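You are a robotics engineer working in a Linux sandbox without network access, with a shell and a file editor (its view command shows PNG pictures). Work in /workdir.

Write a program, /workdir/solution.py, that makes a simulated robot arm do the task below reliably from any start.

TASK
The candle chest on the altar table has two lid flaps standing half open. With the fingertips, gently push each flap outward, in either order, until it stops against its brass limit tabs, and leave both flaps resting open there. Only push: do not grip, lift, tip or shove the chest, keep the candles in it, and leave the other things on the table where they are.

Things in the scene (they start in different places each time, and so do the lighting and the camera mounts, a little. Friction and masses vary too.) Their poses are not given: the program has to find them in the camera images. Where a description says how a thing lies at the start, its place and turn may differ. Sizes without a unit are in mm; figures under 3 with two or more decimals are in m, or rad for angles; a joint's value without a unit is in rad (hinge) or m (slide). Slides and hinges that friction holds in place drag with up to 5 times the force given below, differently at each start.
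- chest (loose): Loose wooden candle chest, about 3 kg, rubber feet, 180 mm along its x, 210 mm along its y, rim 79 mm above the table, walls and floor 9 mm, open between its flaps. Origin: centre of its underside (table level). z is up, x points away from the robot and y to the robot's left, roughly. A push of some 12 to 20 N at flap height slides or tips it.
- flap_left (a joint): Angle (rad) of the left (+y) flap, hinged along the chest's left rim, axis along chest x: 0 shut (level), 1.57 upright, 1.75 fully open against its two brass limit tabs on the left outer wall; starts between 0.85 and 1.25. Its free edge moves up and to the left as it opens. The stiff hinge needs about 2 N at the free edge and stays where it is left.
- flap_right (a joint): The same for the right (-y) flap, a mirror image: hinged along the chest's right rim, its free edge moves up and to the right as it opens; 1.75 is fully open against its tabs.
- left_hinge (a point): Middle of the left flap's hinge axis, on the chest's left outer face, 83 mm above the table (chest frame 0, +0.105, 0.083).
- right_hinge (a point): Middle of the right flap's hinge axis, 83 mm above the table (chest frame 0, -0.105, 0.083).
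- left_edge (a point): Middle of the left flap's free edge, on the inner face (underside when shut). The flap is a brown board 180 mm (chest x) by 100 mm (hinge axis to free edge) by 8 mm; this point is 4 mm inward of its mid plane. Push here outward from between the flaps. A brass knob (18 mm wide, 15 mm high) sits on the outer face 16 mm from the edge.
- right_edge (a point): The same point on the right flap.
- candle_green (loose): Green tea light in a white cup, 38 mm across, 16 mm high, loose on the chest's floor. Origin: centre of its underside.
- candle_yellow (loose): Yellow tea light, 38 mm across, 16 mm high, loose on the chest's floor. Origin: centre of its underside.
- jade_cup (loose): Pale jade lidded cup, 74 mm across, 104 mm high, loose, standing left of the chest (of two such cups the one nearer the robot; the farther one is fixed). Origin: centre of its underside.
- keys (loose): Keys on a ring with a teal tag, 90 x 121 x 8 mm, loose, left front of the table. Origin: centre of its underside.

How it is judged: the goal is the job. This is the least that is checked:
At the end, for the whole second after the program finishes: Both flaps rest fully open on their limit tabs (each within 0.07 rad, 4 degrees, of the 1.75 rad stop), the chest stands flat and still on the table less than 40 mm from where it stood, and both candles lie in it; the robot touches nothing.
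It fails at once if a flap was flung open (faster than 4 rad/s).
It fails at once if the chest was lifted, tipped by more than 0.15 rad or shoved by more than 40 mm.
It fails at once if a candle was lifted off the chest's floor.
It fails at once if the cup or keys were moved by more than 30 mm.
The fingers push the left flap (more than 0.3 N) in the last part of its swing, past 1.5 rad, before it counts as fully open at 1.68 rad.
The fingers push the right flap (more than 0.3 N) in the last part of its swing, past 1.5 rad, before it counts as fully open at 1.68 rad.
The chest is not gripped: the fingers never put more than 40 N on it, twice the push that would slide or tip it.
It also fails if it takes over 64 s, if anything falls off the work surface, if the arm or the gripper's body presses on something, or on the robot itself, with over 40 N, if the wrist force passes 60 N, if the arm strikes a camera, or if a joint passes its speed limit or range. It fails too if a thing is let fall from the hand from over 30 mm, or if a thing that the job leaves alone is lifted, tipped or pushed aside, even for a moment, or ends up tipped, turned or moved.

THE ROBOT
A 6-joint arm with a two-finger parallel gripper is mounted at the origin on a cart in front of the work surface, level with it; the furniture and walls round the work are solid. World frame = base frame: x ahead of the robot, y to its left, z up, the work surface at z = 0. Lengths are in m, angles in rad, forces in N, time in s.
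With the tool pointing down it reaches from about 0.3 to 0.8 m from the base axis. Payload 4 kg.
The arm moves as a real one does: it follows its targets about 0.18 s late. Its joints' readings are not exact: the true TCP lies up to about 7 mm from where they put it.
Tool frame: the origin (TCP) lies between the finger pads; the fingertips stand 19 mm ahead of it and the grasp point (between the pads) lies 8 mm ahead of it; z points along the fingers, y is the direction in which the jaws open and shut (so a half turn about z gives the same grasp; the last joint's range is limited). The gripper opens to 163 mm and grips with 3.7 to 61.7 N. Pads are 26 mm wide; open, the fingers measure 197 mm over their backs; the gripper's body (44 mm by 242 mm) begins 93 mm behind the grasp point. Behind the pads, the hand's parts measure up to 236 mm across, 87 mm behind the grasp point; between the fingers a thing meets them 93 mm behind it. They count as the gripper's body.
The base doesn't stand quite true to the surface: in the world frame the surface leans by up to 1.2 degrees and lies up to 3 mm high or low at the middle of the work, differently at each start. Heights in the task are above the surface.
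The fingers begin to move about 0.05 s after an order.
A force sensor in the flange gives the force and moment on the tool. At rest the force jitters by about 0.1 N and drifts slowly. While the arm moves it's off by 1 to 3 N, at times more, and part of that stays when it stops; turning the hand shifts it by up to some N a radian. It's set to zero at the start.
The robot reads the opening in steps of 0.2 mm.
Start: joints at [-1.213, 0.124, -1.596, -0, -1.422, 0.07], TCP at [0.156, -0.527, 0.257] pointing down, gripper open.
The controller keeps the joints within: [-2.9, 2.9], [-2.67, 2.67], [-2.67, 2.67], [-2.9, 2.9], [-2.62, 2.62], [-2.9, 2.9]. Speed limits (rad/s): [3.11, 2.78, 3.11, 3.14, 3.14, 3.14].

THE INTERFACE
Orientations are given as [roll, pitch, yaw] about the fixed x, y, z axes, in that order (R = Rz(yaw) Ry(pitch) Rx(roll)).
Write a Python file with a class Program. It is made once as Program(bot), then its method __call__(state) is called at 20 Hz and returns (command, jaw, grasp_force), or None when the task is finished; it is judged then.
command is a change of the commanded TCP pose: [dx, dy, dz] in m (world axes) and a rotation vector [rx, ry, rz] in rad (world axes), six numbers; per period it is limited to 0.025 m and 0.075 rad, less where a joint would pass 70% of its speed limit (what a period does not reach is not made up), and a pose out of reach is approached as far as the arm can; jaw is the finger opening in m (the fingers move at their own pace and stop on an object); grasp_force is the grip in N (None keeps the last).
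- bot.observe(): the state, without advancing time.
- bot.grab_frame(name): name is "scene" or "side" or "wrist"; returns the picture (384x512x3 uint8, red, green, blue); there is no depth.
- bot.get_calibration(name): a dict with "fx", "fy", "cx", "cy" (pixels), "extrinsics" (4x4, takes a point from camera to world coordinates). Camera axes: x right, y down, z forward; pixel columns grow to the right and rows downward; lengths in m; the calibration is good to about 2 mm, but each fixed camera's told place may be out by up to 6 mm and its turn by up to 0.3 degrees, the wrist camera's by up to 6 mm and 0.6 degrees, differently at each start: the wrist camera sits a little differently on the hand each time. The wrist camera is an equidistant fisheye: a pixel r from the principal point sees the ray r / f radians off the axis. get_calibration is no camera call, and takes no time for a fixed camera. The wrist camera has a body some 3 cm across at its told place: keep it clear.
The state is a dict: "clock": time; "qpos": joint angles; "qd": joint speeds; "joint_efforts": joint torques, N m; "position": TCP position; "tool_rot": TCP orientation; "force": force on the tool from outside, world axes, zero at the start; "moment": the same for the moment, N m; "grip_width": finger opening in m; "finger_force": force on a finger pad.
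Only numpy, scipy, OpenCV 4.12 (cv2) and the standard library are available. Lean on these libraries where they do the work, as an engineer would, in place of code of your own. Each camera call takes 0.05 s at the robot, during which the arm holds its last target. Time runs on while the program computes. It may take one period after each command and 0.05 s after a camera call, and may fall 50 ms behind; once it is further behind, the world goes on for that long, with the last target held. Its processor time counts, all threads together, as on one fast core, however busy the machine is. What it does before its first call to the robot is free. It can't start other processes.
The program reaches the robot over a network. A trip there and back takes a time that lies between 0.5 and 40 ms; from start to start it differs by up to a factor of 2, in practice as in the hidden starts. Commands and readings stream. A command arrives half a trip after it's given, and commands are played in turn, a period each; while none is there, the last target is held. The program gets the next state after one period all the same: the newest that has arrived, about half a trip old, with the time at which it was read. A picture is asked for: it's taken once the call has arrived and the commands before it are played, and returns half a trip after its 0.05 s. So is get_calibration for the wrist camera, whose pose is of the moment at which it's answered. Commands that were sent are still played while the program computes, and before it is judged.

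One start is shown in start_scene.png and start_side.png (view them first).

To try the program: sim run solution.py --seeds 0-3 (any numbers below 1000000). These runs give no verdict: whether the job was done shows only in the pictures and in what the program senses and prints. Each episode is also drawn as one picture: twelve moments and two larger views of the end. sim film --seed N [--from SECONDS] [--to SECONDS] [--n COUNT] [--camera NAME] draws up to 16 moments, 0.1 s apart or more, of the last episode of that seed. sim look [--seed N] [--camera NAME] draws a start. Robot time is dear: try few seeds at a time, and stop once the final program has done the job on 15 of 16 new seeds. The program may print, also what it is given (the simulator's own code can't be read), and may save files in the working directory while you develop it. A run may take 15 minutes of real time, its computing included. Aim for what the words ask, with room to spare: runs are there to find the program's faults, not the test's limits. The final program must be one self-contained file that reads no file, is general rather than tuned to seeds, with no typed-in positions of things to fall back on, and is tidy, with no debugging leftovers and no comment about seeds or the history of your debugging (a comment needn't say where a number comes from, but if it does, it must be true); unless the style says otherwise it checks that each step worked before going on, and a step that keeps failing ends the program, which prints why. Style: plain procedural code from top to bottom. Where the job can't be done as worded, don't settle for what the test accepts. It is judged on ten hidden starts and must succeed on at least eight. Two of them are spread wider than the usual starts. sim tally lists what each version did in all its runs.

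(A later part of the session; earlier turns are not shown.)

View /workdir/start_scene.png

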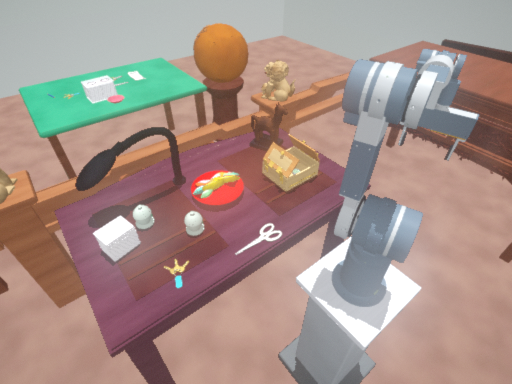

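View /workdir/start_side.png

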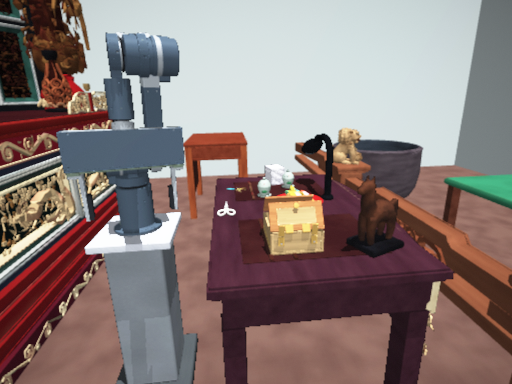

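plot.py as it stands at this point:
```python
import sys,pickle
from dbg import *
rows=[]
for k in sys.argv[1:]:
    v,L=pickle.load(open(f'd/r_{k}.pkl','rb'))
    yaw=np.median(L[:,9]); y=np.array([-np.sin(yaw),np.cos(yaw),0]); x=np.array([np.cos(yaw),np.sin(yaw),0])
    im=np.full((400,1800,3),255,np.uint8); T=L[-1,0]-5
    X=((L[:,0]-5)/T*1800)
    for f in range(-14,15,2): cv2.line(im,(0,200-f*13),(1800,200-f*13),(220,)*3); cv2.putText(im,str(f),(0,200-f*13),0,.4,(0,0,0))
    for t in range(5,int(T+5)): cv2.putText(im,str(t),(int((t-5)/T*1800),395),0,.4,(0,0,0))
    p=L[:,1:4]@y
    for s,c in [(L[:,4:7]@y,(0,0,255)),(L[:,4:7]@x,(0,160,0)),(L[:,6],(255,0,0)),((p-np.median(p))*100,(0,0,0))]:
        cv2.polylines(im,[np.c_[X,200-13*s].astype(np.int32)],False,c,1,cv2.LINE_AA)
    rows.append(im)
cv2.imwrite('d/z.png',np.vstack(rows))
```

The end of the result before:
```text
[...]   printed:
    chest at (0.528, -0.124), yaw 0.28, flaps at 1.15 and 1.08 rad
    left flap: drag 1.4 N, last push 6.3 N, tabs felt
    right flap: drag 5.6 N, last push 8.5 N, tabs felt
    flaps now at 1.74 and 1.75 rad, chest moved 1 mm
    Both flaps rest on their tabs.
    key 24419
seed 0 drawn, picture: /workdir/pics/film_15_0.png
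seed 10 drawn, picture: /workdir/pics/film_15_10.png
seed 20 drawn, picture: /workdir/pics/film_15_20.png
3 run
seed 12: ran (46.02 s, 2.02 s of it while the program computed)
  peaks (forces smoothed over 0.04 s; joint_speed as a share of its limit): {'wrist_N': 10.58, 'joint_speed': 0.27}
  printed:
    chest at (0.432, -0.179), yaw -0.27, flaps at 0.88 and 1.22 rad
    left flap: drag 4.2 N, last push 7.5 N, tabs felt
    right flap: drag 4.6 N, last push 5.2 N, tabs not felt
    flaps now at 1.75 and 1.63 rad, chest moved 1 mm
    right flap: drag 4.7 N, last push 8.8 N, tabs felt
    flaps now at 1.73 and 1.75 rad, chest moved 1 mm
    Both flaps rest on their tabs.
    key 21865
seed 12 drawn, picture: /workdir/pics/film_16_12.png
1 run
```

```bash
cd /workdir; python3 plot.py 22219 22185 24419 21865
```

View /workdir/d/z.png

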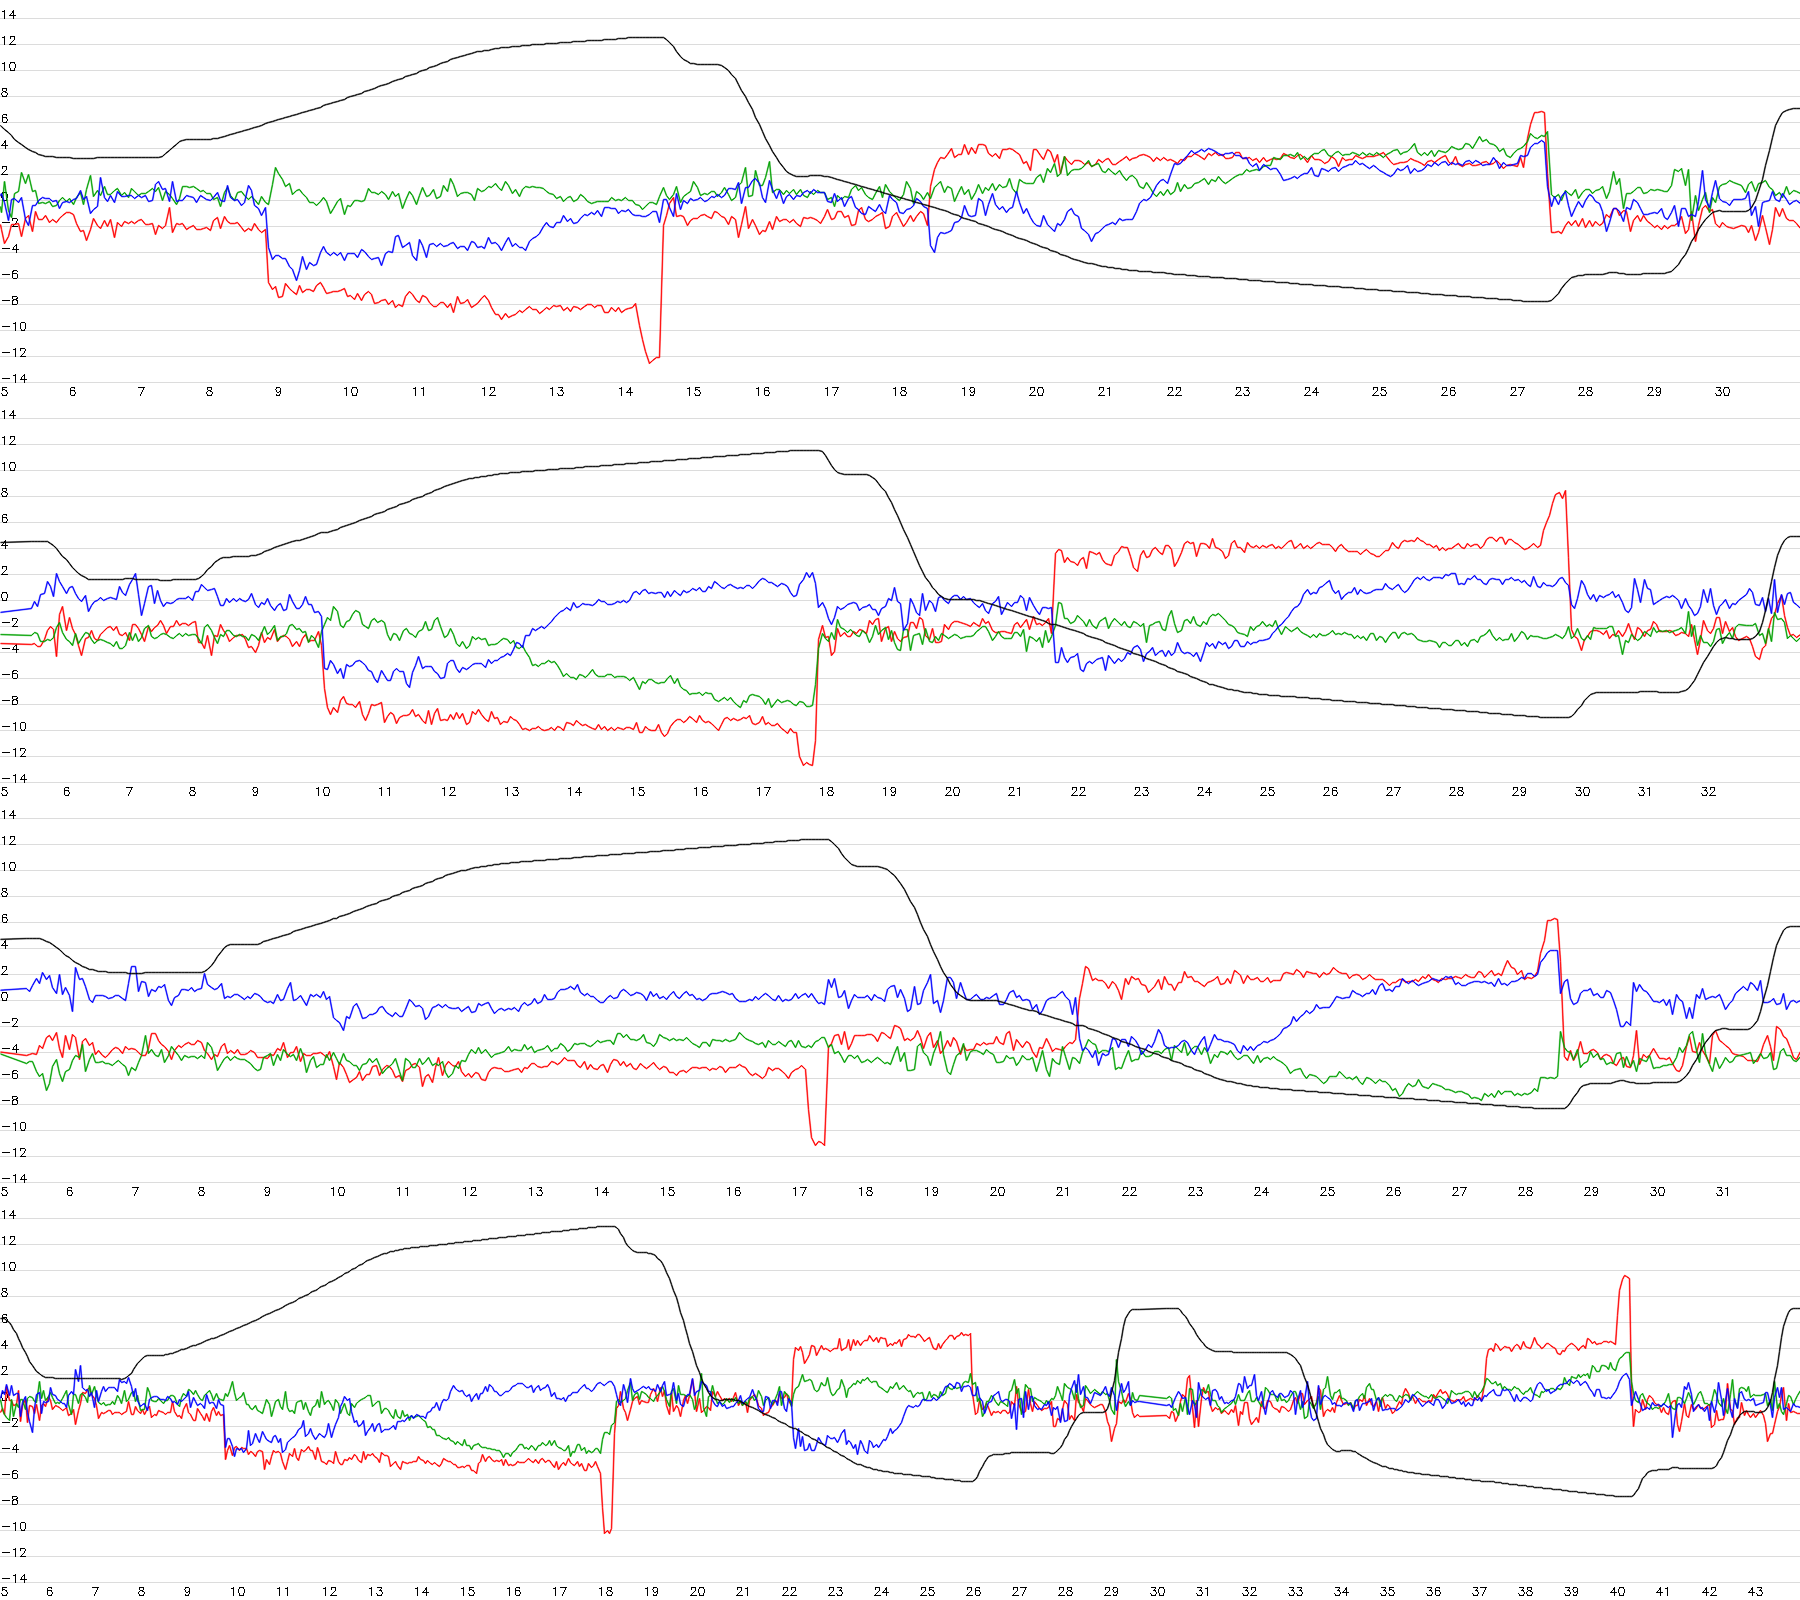

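```bash
cd /workdir; sed -n '1,45p;150,330p' solution.py; awk 'length>100' solution.py; sim run solution.py --seeds 1000-1007
```

```text
"""Push both lid flaps of the candle chest open against their limit tabs.

The outline of a box model of the chest is fitted to the pictures: roughly in the two fixed
cameras, then closely in the wrist camera. The shut fingers go down between the flaps and carry
each free edge along its arc until the force shows the tabs. A last look checks the result.
"""
import itertools

import cv2
import numpy as np
from scipy.ndimage import map_coordinates
from scipy.optimize import least_squares
from scipy.spatial.transform import Rotation

PERIOD = 0.05
LATEST_RETRY = 45.0    # s; a push begun later than this might overrun the time allowed

# The chest. A fit is the vector (x, y, z, roll, pitch, yaw, left angle, right angle).
HALF_X, HALF_Y, RIM_Z = 0.090, 0.105, 0.079
HINGE_Z, FLAP_LENGTH, FLAP_HALF_THICK = 0.083, 0.100, 0.004
STOP_ANGLE = 1.75
OPEN_TOLERANCE = 0.05  # rad that the two flaps together may be seen short of their stops
LEFT, RIGHT = 1, -1
NAME = {LEFT: "left", RIGHT: "right"}
ANGLE = {LEFT: 6, RIGHT: 7}

# The hand.
TIP_AHEAD = 0.019
FINGER_HALF_THICK = 0.017
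GRIP_FORCE = 30.0


class Failure(Exception):
    """A step that did not work; its text says why."""


# ---------------------------------------------------------------- the chest in the pictures

def take_view(bot, name):
    """One picture as a map of wood colour (0 to 1), with its calibration."""
    rgb = bot.grab_frame(name).astype(np.float32)
    view = dict(bot.get_calibration(name), fisheye=name == "wrist")
    yellowness = (rgb[..., 1] - rgb[..., 2]) / (rgb.sum(axis=2) + 40)
    view["wood"] = np.clip(cv2.GaussianBlur(yellowness, (0, 0), 0.7) / 0.13, 0, 1)
    return view
def agreement(fit, views):
    """The share of the outline that has a step from wood to background within two pixels."""
    return np.mean(np.concatenate([match_outline(fit, view, 2)[3] for view in views]) > 0.3)


def find_chest(views):
    """Try the most wood-coloured places within the arm's reach until the chest's outline fits."""
    xs, ys = np.meshgrid(np.arange(0.3, 0.8, 0.01), np.arange(-0.6, 0.6, 0.01))
    places = np.column_stack([xs.ravel(), ys.ravel(), np.zeros(xs.size)])
    span = np.linspace(-0.08, 0.08, 5)
    block = np.array(list(itertools.product(span, span, [0.01, 0.07])))
    cover = np.prod([wood_at(view, project(view, places[:, None] + block)).mean(axis=1)
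                     for view in views], axis=0)
    spread = np.array([0.03, 0.03, 0.002, 0.003, 0.003, 0.3, 0.1, 0.1])
    fits = []
    for _ in range(3):
        place = places[np.argmax(cover)]
        cover[np.linalg.norm(places - place, axis=1) < 0.05] = 0
        fits += [refine_fit(np.r_[place, 0, 0, yaw, 1.05, 1.05], views, (10, 8, 6, 4, 3), spread)
                 for yaw in np.linspace(-1.2, 1.2, 7)]
        fit = max(fits, key=lambda candidate: agreement(candidate, views))
        if agreement(fit, views) > 0.8:
            break
    if agreement(fit, views) < 0.55:
        raise Failure("the chest was not found in the fixed cameras")
    if np.cos(fit[5]) < 0:
        # The chest looks the same after a half turn; keep its x pointing away from the robot.
        fit = np.r_[fit[:3], -fit[3:5], fit[5] - np.copysign(np.pi, fit[5]), fit[7], fit[6]]
    return fit


# ---------------------------------------------------------------- moving the hand
# These are generators that yield one command a period. "hand" holds the commanded pose.

def command(hand, position, rotation):
    """The command that takes the commanded pose to this one, with the fingers shut."""
    change = np.r_[position - hand["position"], (rotation * hand["rotation"].inv()).as_rotvec()]
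    hand.update(position=position, rotation=rotation)
    return change, 0.0, GRIP_FORCE


def hold(hand, seconds):
    for _ in range(round(seconds / PERIOD)):
        yield command(hand, hand["position"], hand["rotation"])


def move(bot, hand, position, rotation, speed, force_limit=None):
    """Go straight to a pose, easing in and out, and check that the hand got there."""
    start, start_rotation = hand["position"], hand["rotation"]
    turn = (rotation * start_rotation.inv()).as_rotvec()
    seconds = max(np.linalg.norm(position - start) / speed, np.linalg.norm(turn) / 0.6, 0.3)
    rest_force = bot.observe()["force"]
    for phase in np.linspace(0, np.pi, int(seconds / PERIOD) + 2)[1:]:
        share = (1 - np.cos(phase)) / 2
        yield command(hand, start + share * (position - start),
                      Rotation.from_rotvec(share * turn) * start_rotation)
        if force_limit and np.linalg.norm(bot.observe()["force"] - rest_force) > force_limit:
            raise Failure("the hand met something on its way")
    yield from hold(hand, 0.4)
    if np.linalg.norm(bot.observe()["position"] - position) > 0.006:
        raise Failure("the hand did not reach its target")


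def hand_pose(fit, point, lean=0.0):
    """World pose for the TCP at a point of the chest frame, jaws across the chest, pointing down.

    A positive lean tips the top of the hand towards the chest's left.
    """
    turn = chest_rotation(fit)
    return fit[:3] + turn.apply(point), turn * Rotation.from_euler("x", np.pi - lean)


def free_edge(side, angle):
    """The middle of a flap's free edge, on its inner face, in the chest frame."""
    cos, sin = np.cos(angle), np.sin(angle)
    return np.array([0, side * (HALF_Y - FLAP_LENGTH * cos - FLAP_HALF_THICK * sin),
                     HINGE_Z + FLAP_LENGTH * sin - FLAP_HALF_THICK * cos])


def pushing_pose(fit, side, angle, lift=0.0):
    """The pose that puts the back of a fingertip on the free edge of a flap at this angle.

    The hand comes to lean further out than the flap, so it bears on the very edge, where the
    least force is needed. The finger rises a little faster than the edge, so that friction helps
    to raise the flap; lift draws it up further.
    """
    lean = np.interp(angle, [0.95, 1.5], [0.0, 0.22])
    overlap = np.interp(angle, [0.85, 1.6], [0.026, 0.017]) - lift
    along = np.array([0, side * np.sin(lean), np.cos(lean)])
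    outward = np.array([0, side * np.cos(lean), -np.sin(lean)])
    point = free_edge(side, angle) - FINGER_HALF_THICK * outward + (TIP_AHEAD - overlap) * along
    return hand_pose(fit, point, side * lean)


# ---------------------------------------------------------------- the steps of the job

def survey(bot, hand, fit):
    """Fit the chest anew to two wrist pictures taken from above it."""
    spread = np.array([0.02, 0.02, 0.01, 0.01, 0.01, 0.1, 0.2, 0.2])
    for height in (0.32, 0.37):
        views = []
        for across in (-0.04, 0.04):
            yield from move(bot, hand, *hand_pose(fit, [-0.085, across, height]), speed=0.17)
            views.append(take_view(bot, "wrist"))
        fits = [refine_fit(fit, views, reaches, spread)
                for reaches in ((20, 14, 10, 6, 4, 3, 2), (40, 30, 20, 14, 10, 6, 4, 3, 2))]
        best = max(fits, key=lambda candidate: agreement(candidate, views))
        if agreement(best, views) > 0.7:
            return best
    raise Failure("the chest's outline does not fit the wrist pictures")


def lower_between_flaps(bot, hand, fit):
    middle = np.mean([free_edge(side, fit[ANGLE[side]])[1] for side in (LEFT, RIGHT)])
    yield from move(bot, hand, *hand_pose(fit, [0, middle, 0.225]), speed=0.15)
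    yield from move(bot, hand, *hand_pose(fit, [0, middle, 0.175]), speed=0.06, force_limit=8)


def push_flap(bot, hand, fit, side, known_drag):
    """Follow the flap's arc until the force steps up at the tabs, then let go.

    known_drag is the hinge's drag from an earlier push, or 0; it keeps the first touch of a
    nearly open flap from being taken for the tabs. Returns the drag felt.
    """
    turn = chest_rotation(fit)
    seen_angle = min(fit[ANGLE[side]], STOP_ANGLE)
    seen_position = pushing_pose(fit, side, seen_angle)[0]
    angle = seen_angle - 0.02 / (FLAP_LENGTH * np.sin(seen_angle))
    yield from move(bot, hand, *pushing_pose(fit, side, angle), speed=0.08, force_limit=8)

    rest_force = bot.observe()["force"]
    last_angle = STOP_ANGLE + 0.18
    pushes, lift, touched, on_tabs = [], 0.0, False, False
    while angle < last_angle and not on_tabs:
        angle += np.interp(angle, [1.48, 1.6], [0.2, 0.04]) * PERIOD
        yield command(hand, *pushing_pose(fit, side, angle, lift))
        state = bot.observe()
        _, across, up = turn.inv().apply(rest_force - state["force"])
        push = side * across * np.sin(angle) + up * np.cos(angle)
        towards_hinge = side * across * np.cos(angle) - up * np.sin(angle)
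        # Force along the flap does no work on the hinge, so the finger gives way to it.
        lift = np.clip(lift + 0.00025 * towards_hinge * PERIOD, -0.004, 0.004)
        pushes.append(push)
        drag = max(np.median(pushes[-20:]), known_drag)
        if push > 4 and not touched and angle < seen_angle + 0.2:
            # A stiff hinge leaves little force in hand to feel the tabs by, but it shows clearly
            # where the flap really is, which bounds how far the hand need go.
            touched = True
            offset = (state["position"] - seen_position) @ turn.apply([0, side, 0])
            last_angle = min(last_angle, STOP_ANGLE + offset / FLAP_LENGTH + 0.08)
        on_tabs = angle > 1.58 and push > drag + np.interp(drag, [4, 8], [3.0, 1.8])
        if push > 16:
            break

    # The arm lags, so the target is taken back at once to shed the force.
    yield command(hand, *pushing_pose(fit, side, angle - 0.02, lift))
    position, rotation = hand["position"], hand["rotation"]
    yield from move(bot, hand, position - turn.apply([0, side * 0.02, 0]), rotation, speed=0.05)
    print(f"{NAME[side]} flap: drag {drag:.1f} N, last push {push:.1f} N, "
          f"tabs {'felt' if on_tabs else 'not felt'}")
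    fit[ANGLE[side]] = min(angle, STOP_ANGLE)
    return drag


def open_chest(bot, hand):
    state = bot.observe()
    hand.update(position=state["position"], rotation=Rotation.from_euler("xyz", state["tool_rot"]))
    fit = find_chest([take_view(bot, name) for name in ("scene", "side")])
    fit = yield from survey(bot, hand, fit)
    first_place = fit[:2].copy()
    print(f"chest at ({fit[0]:.3f}, {fit[1]:.3f}), yaw {fit[5]:.2f}, "
          f"flaps at {fit[6]:.2f} and {fit[7]:.2f} rad")

    drags = {LEFT: 0.0, RIGHT: 0.0}
    sides = [LEFT, RIGHT]
    for _ in range(3):
        try:
            yield from lower_between_flaps(bot, hand, fit)
            for side in sides:
                drags[side] = yield from push_flap(bot, hand, fit, side, drags[side])
        except Failure as failure:
seed 1000: ran (36.25 s, 2.01 s of it while the program computed)
  peaks (forces smoothed over 0.04 s; joint_speed as a share of its limit): {'wrist_N': 12.05, 'joint_speed': 0.31}
  printed:
    chest at (0.434, -0.186), yaw -0.11, flaps at 0.88 and 0.94 rad
    left flap: drag 5.2 N, last push 10.0 N, tabs felt
    right flap: drag 1.6 N, last push 5.7 N, tabs felt
    flaps now at 1.77 and 1.71 rad, chest moved 2 mm
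    Both flaps rest on their tabs.
seed 1001: ran (33.71 s, 1.92 s of it while the program computed)
  peaks (forces smoothed over 0.04 s; joint_speed as a share of its limit): {'wrist_N': 10.9, 'joint_speed': 0.31}
  printed:
    chest at (0.494, -0.273), yaw 0.14, flaps at 1.19 and 1.02 rad
    left flap: drag 4.7 N, last push 8.2 N, tabs felt
    right flap: drag 3.7 N, last push 6.8 N, tabs felt
    flaps now at 1.78 and 1.72 rad, chest moved 4 mm
    Both flaps rest on their tabs.
seed 1002: ran (36.3 s, 2.03 s of it while the program computed)
  peaks (forces smoothed over 0.04 s; joint_speed as a share of its limit): {'wrist_N': 10.12, 'joint_speed': 0.24}
  printed:
    chest at (0.484, -0.161), yaw -0.35, flaps at 0.89 and 1.08 rad
    left flap: drag 5.9 N, last push 8.6 N, tabs felt
    right flap: drag 3.9 N, last push 7.1 N, tabs felt
    flaps now at 1.75 and 1.74 rad, chest moved 0 mm
    Both flaps rest on their tabs.
seed 1003: ran (34.09 s, 2.3 s of it while the program computed)
  peaks (forces smoothed over 0.04 s; joint_speed as a share of its limit): {'wrist_N': 9.43, 'joint_speed': 0.32}
  printed:
    chest at (0.461, -0.197), yaw 0.02, flaps at 1.01 and 1.15 rad
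    left flap: drag 3.2 N, last push 6.6 N, tabs felt
    right flap: drag 3.8 N, last push 7.7 N, tabs felt
    flaps now at 1.75 and 1.76 rad, chest moved 1 mm
    Both flaps rest on their tabs.
seed 1004: ran (35.23 s, 1.45 s of it while the program computed)
  peaks (forces smoothed over 0.04 s; joint_speed as a share of its limit): {'wrist_N': 9.32, 'joint_speed': 0.29}
  printed:
    chest at (0.510, -0.262), yaw -0.20, flaps at 0.86 and 1.16 rad
    left flap: drag 6.8 N, last push 9.3 N, tabs felt
    right flap: drag 4.6 N, last push 8.0 N, tabs felt
    flaps now at 1.78 and 1.71 rad, chest moved 2 mm
    Both flaps rest on their tabs.
seed 1005: ran (35.04 s, 1.52 s of it while the program computed)
  peaks (forces smoothed over 0.04 s; joint_speed as a share of its limit): {'wrist_N': 9.7, 'joint_speed': 0.32}
  printed:
    chest at (0.469, -0.091), yaw 0.33, flaps at 0.88 and 1.20 rad
    left flap: drag 6.3 N, last push 8.9 N, tabs felt
    right flap: drag 2.2 N, last push 5.5 N, tabs felt
    flaps now at 1.74 and 1.76 rad, chest moved 1 mm
    Both flaps rest on their tabs.
seed 1006: ran (34.48 s, 1.31 s of it while the program computed)
  peaks (forces smoothed over 0.04 s; joint_speed as a share of its limit): {'wrist_N': 9.77, 'joint_speed': 0.26}
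  printed:
    chest at (0.571, -0.111), yaw -0.13, flaps at 1.03 and 0.97 rad
    left flap: drag 5.8 N, last push 8.9 N, tabs felt
    right flap: drag 4.2 N, last push 8.3 N, tabs felt
    flaps now at 1.74 and 1.74 rad, chest moved 2 mm
    Both flaps rest on their tabs.
seed 1007: ran (34.45 s, 1.99 s of it while the program computed)
  peaks (forces smoothed over 0.04 s; joint_speed as a share of its limit): {'wrist_N': 11.33, 'joint_speed': 0.21}
  printed:
    chest at (0.523, -0.141), yaw -0.62, flaps at 1.15 and 1.18 rad
    left flap: drag 6.2 N, last push 8.6 N, tabs felt
    right flap: drag 2.3 N, last push 5.8 N, tabs felt
    flaps now at 1.78 and 1.72 rad, chest moved 2 mm
    Both flaps rest on their tabs.
seed 1000 drawn, picture: /workdir/pics/film_24_1000.png
seed 1001 drawn, picture: /workdir/pics/film_24_1001.png
seed 1002 drawn, picture: /workdir/pics/film_24_1002.png
seed 1003 drawn, picture: /workdir/pics/film_24_1003.png
seed 1004 drawn, picture: /workdir/pics/film_24_1004.png
seed 1005 drawn, picture: /workdir/pics/film_24_1005.png
seed 1006 drawn, picture: /workdir/pics/film_24_1006.png
seed 1007 drawn, picture: /workdir/pics/film_24_1007.png
8 run
```

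```bash
cd /workdir; sim run solution.py --seeds 1008-1015 | grep -v drawn; python3 -c "
import cv2,glob,numpy as np
I=[cv2.imread(glob.glob('pics/film_*_%d.png'%s)[0]) for s in range(1000,1016)]
T=[np.hstack([i[720:960,170:430],cv2.resize(i[860:1020,840:1000],(240,240),interpolation=cv2.INTER_CUBIC)]) for i in I]
cv2.imwrite('d/z.png',cv2.convertScaleAbs(np.vstack([np.hstack(T[k:k+4]) for k in range(0,16,4)]),alpha=1.4))"; sim tally
```

View /workdir/d/z.png

```text
seed 1008: ran (36.66 s, 2.31 s of it while the program computed)
  peaks (forces smoothed over 0.04 s; joint_speed as a share of its limit): {'wrist_N': 8.52, 'joint_speed': 0.32}
  printed:
    chest at (0.598, -0.201), yaw 0.23, flaps at 0.97 and 0.96 rad
    left flap: drag 2.5 N, last push 5.9 N, tabs felt
    right flap: drag 1.7 N, last push 5.6 N, tabs felt
    flaps now at 1.76 and 1.73 rad, chest moved 2 mm
    Both flaps rest on their tabs.
seed 1009: ran (33.86 s, 1.74 s of it while the program computed)
  peaks (forces smoothed over 0.04 s; joint_speed as a share of its limit): {'wrist_N': 9.51, 'joint_speed': 0.18}
  printed:
    chest at (0.544, -0.253), yaw -0.63, flaps at 0.98 and 1.25 rad
    left flap: drag 2.9 N, last push 6.3 N, tabs felt
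    right flap: drag 5.8 N, last push 9.2 N, tabs felt
    flaps now at 1.76 and 1.73 rad, chest moved 2 mm
    Both flaps rest on their tabs.
seed 1010: ran (34.78 s, 1.62 s of it while the program computed)
  peaks (forces smoothed over 0.04 s; joint_speed as a share of its limit): {'wrist_N': 10.94, 'joint_speed': 0.32}
  printed:
    chest at (0.562, -0.108), yaw 0.42, flaps at 0.98 and 1.02 rad
    left flap: drag 4.6 N, last push 8.0 N, tabs felt
    right flap: drag 1.7 N, last push 5.0 N, tabs felt
    flaps now at 1.73 and 1.75 rad, chest moved 0 mm
    Both flaps rest on their tabs.
seed 1011: ran (33.73 s, 1.88 s of it while the program computed)
  peaks (forces smoothed over 0.04 s; joint_speed as a share of its limit): {'wrist_N': 8.69, 'joint_speed': 0.24}
  printed:
    chest at (0.465, -0.213), yaw -0.51, flaps at 1.00 and 1.12 rad
    left flap: drag 4.7 N, last push 8.2 N, tabs felt
    right flap: drag 3.2 N, last push 6.2 N, tabs felt
    flaps now at 1.77 and 1.72 rad, chest moved 3 mm
    Both flaps rest on their tabs.
seed 1012: ran (35.0 s, 1.97 s of it while the program computed)
  peaks (forces smoothed over 0.04 s; joint_speed as a share of its limit): {'wrist_N': 11.08, 'joint_speed': 0.3}
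  printed:
    chest at (0.481, -0.023), yaw 0.39, flaps at 1.19 and 0.96 rad
    left flap: drag 2.7 N, last push 5.9 N, tabs felt
    right flap: drag 8.3 N, last push 11.3 N, tabs felt
    flaps now at 1.70 and 1.79 rad, chest moved 4 mm
    Both flaps rest on their tabs.
seed 1013: ran (33.31 s, 1.9 s of it while the program computed)
  peaks (forces smoothed over 0.04 s; joint_speed as a share of its limit): {'wrist_N': 9.53, 'joint_speed': 0.26}
  printed:
    chest at (0.583, -0.282), yaw -0.37, flaps at 1.19 and 1.23 rad
    left flap: drag 3.4 N, last push 7.1 N, tabs felt
    right flap: drag 5.6 N, last push 9.0 N, tabs felt
    flaps now at 1.80 and 1.69 rad, chest moved 4 mm
    Both flaps rest on their tabs.
seed 1014: ran (34.13 s, 2.05 s of it while the program computed)
  peaks (forces smoothed over 0.04 s; joint_speed as a share of its limit): {'wrist_N': 10.16, 'joint_speed': 0.32}
  printed:
    chest at (0.496, -0.241), yaw 0.40, flaps at 1.24 and 1.09 rad
    left flap: drag 2.8 N, last push 6.9 N, tabs felt
    right flap: drag 3.0 N, last push 6.4 N, tabs felt
    flaps now at 1.76 and 1.74 rad, chest moved 0 mm
    Both flaps rest on their tabs.
seed 1015: ran (33.72 s, 2.14 s of it while the program computed)
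  peaks (forces smoothed over 0.04 s; joint_speed as a share of its limit): {'wrist_N': 10.27, 'joint_speed': 0.29}
  printed:
    chest at (0.455, -0.209), yaw -0.25, flaps at 1.23 and 0.98 rad
    left flap: drag 2.6 N, last push 5.9 N, tabs felt
    right flap: drag 5.5 N, last push 9.4 N, tabs felt
    flaps now at 1.76 and 1.74 rad, chest moved 1 mm
    Both flaps rest on their tabs.
8 run
version 1, probe0.py: 1 runs, on seeds 0; peak wrist force 0 N, highest fall 0 mm, largest shift of a thing to be left alone 0 mm
version 2, probe1.py: 4 runs, on seeds 0-3; peak wrist force 1 N, highest fall 0 mm, largest shift of a thing to be left alone 0 mm
version 3, dev.py: 3 runs, on seeds 0-2; peak wrist force 12 N, highest fall 0 mm, largest shift of a thing to be left alone 0 mm
version 4, dev.py: 4 runs, on seeds 10-13; peak wrist force 12 N, highest fall 0 mm, largest shift of a thing to be left alone 0 mm
version 5, dev.py: 3 runs, on seeds 0,10,20; peak wrist force 11 N, highest fall 0 mm, largest shift of a thing to be left alone 0 mm
version 6, dev_retry.py: 1 runs, on seeds 12; peak wrist force 11 N, highest fall 0 mm, largest shift of a thing to be left alone 0 mm
version 7, solution.py as it stands: 16 runs, on seeds 1000-1015; peak wrist force 12 N, highest fall 0 mm, largest shift of a thing to be left alone 0 mm
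```

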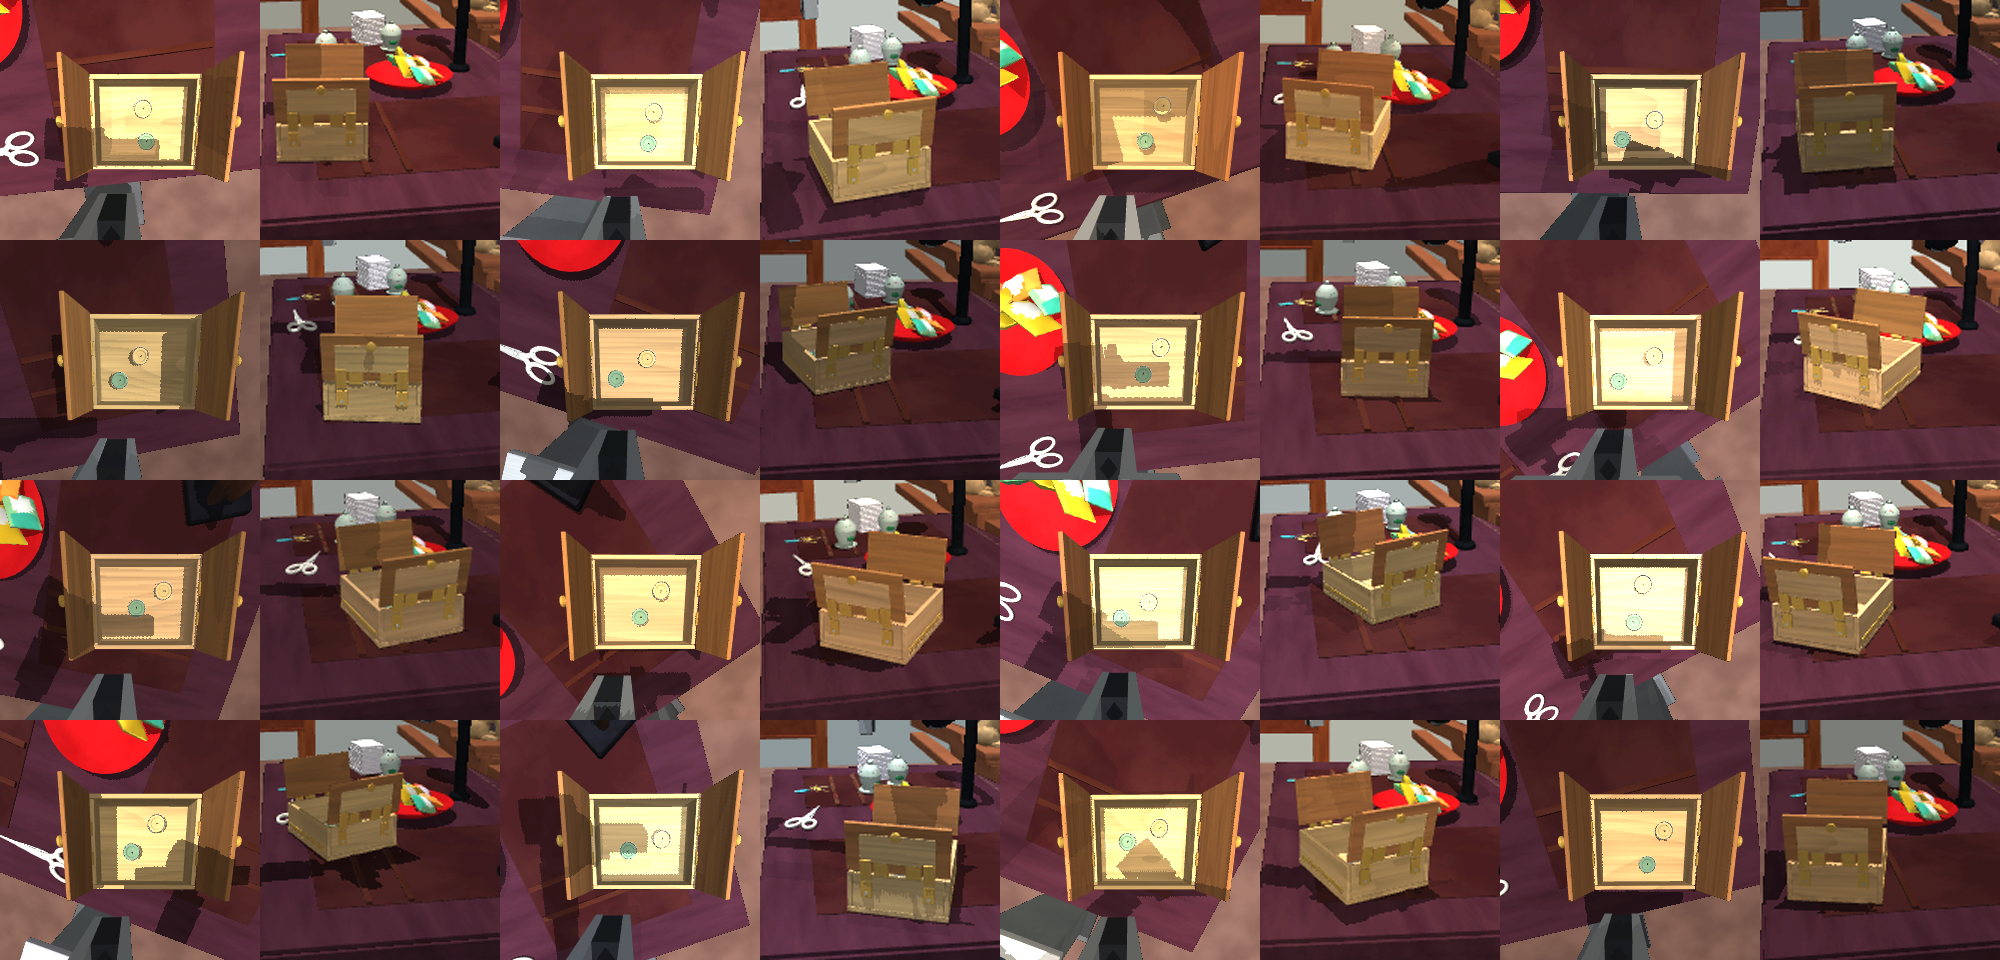

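```bash
cd /workdir; rm -rf a.py dbg.py plot.py probe0.py probe1.py dev.py dev_retry.py wrap.txt d __pycache__; ls; tail -35 solution.py
```

```text
pics
solution.py
start_scene.png
start_side.png
        try:
            yield from lower_between_flaps(bot, hand, fit)
            for side in sides:
                drags[side] = yield from push_flap(bot, hand, fit, side, drags[side])
        except Failure as failure:
            print("Backing out:", failure)
        yield from move(bot, hand, np.r_[hand["position"][:2], fit[2] + 0.25], hand["rotation"],
                        speed=0.12)

        fit = yield from survey(bot, hand, fit)
        moved = np.linalg.norm(fit[:2] - first_place)
        print(f"flaps now at {fit[6]:.2f} and {fit[7]:.2f} rad, chest moved {moved * 1000:.0f} mm")
        if moved > 0.02:
            raise Failure("the chest slides under the push")
        # The sum of the angles is seen better than either, and neither can pass its stop.
        if fit[6] + fit[7] > 2 * STOP_ANGLE - OPEN_TOLERANCE:
            print("Both flaps rest on their tabs.")
            return
        if bot.observe()["clock"] > LATEST_RETRY:
            break
        least_open = LEFT if fit[6] < fit[7] else RIGHT
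        sides = [side for side in (LEFT, RIGHT) if side == least_open or fit[ANGLE[side]] < 1.6]
    raise Failure("a flap stays short of its tabs")


class Program:
    def __init__(self, bot):
        self.steps = open_chest(bot, hand={})

    def __call__(self, state):
        try:
            return next(self.steps, None)
        except Failure as failure:
            print("Gave up:", failure)
            return None
```

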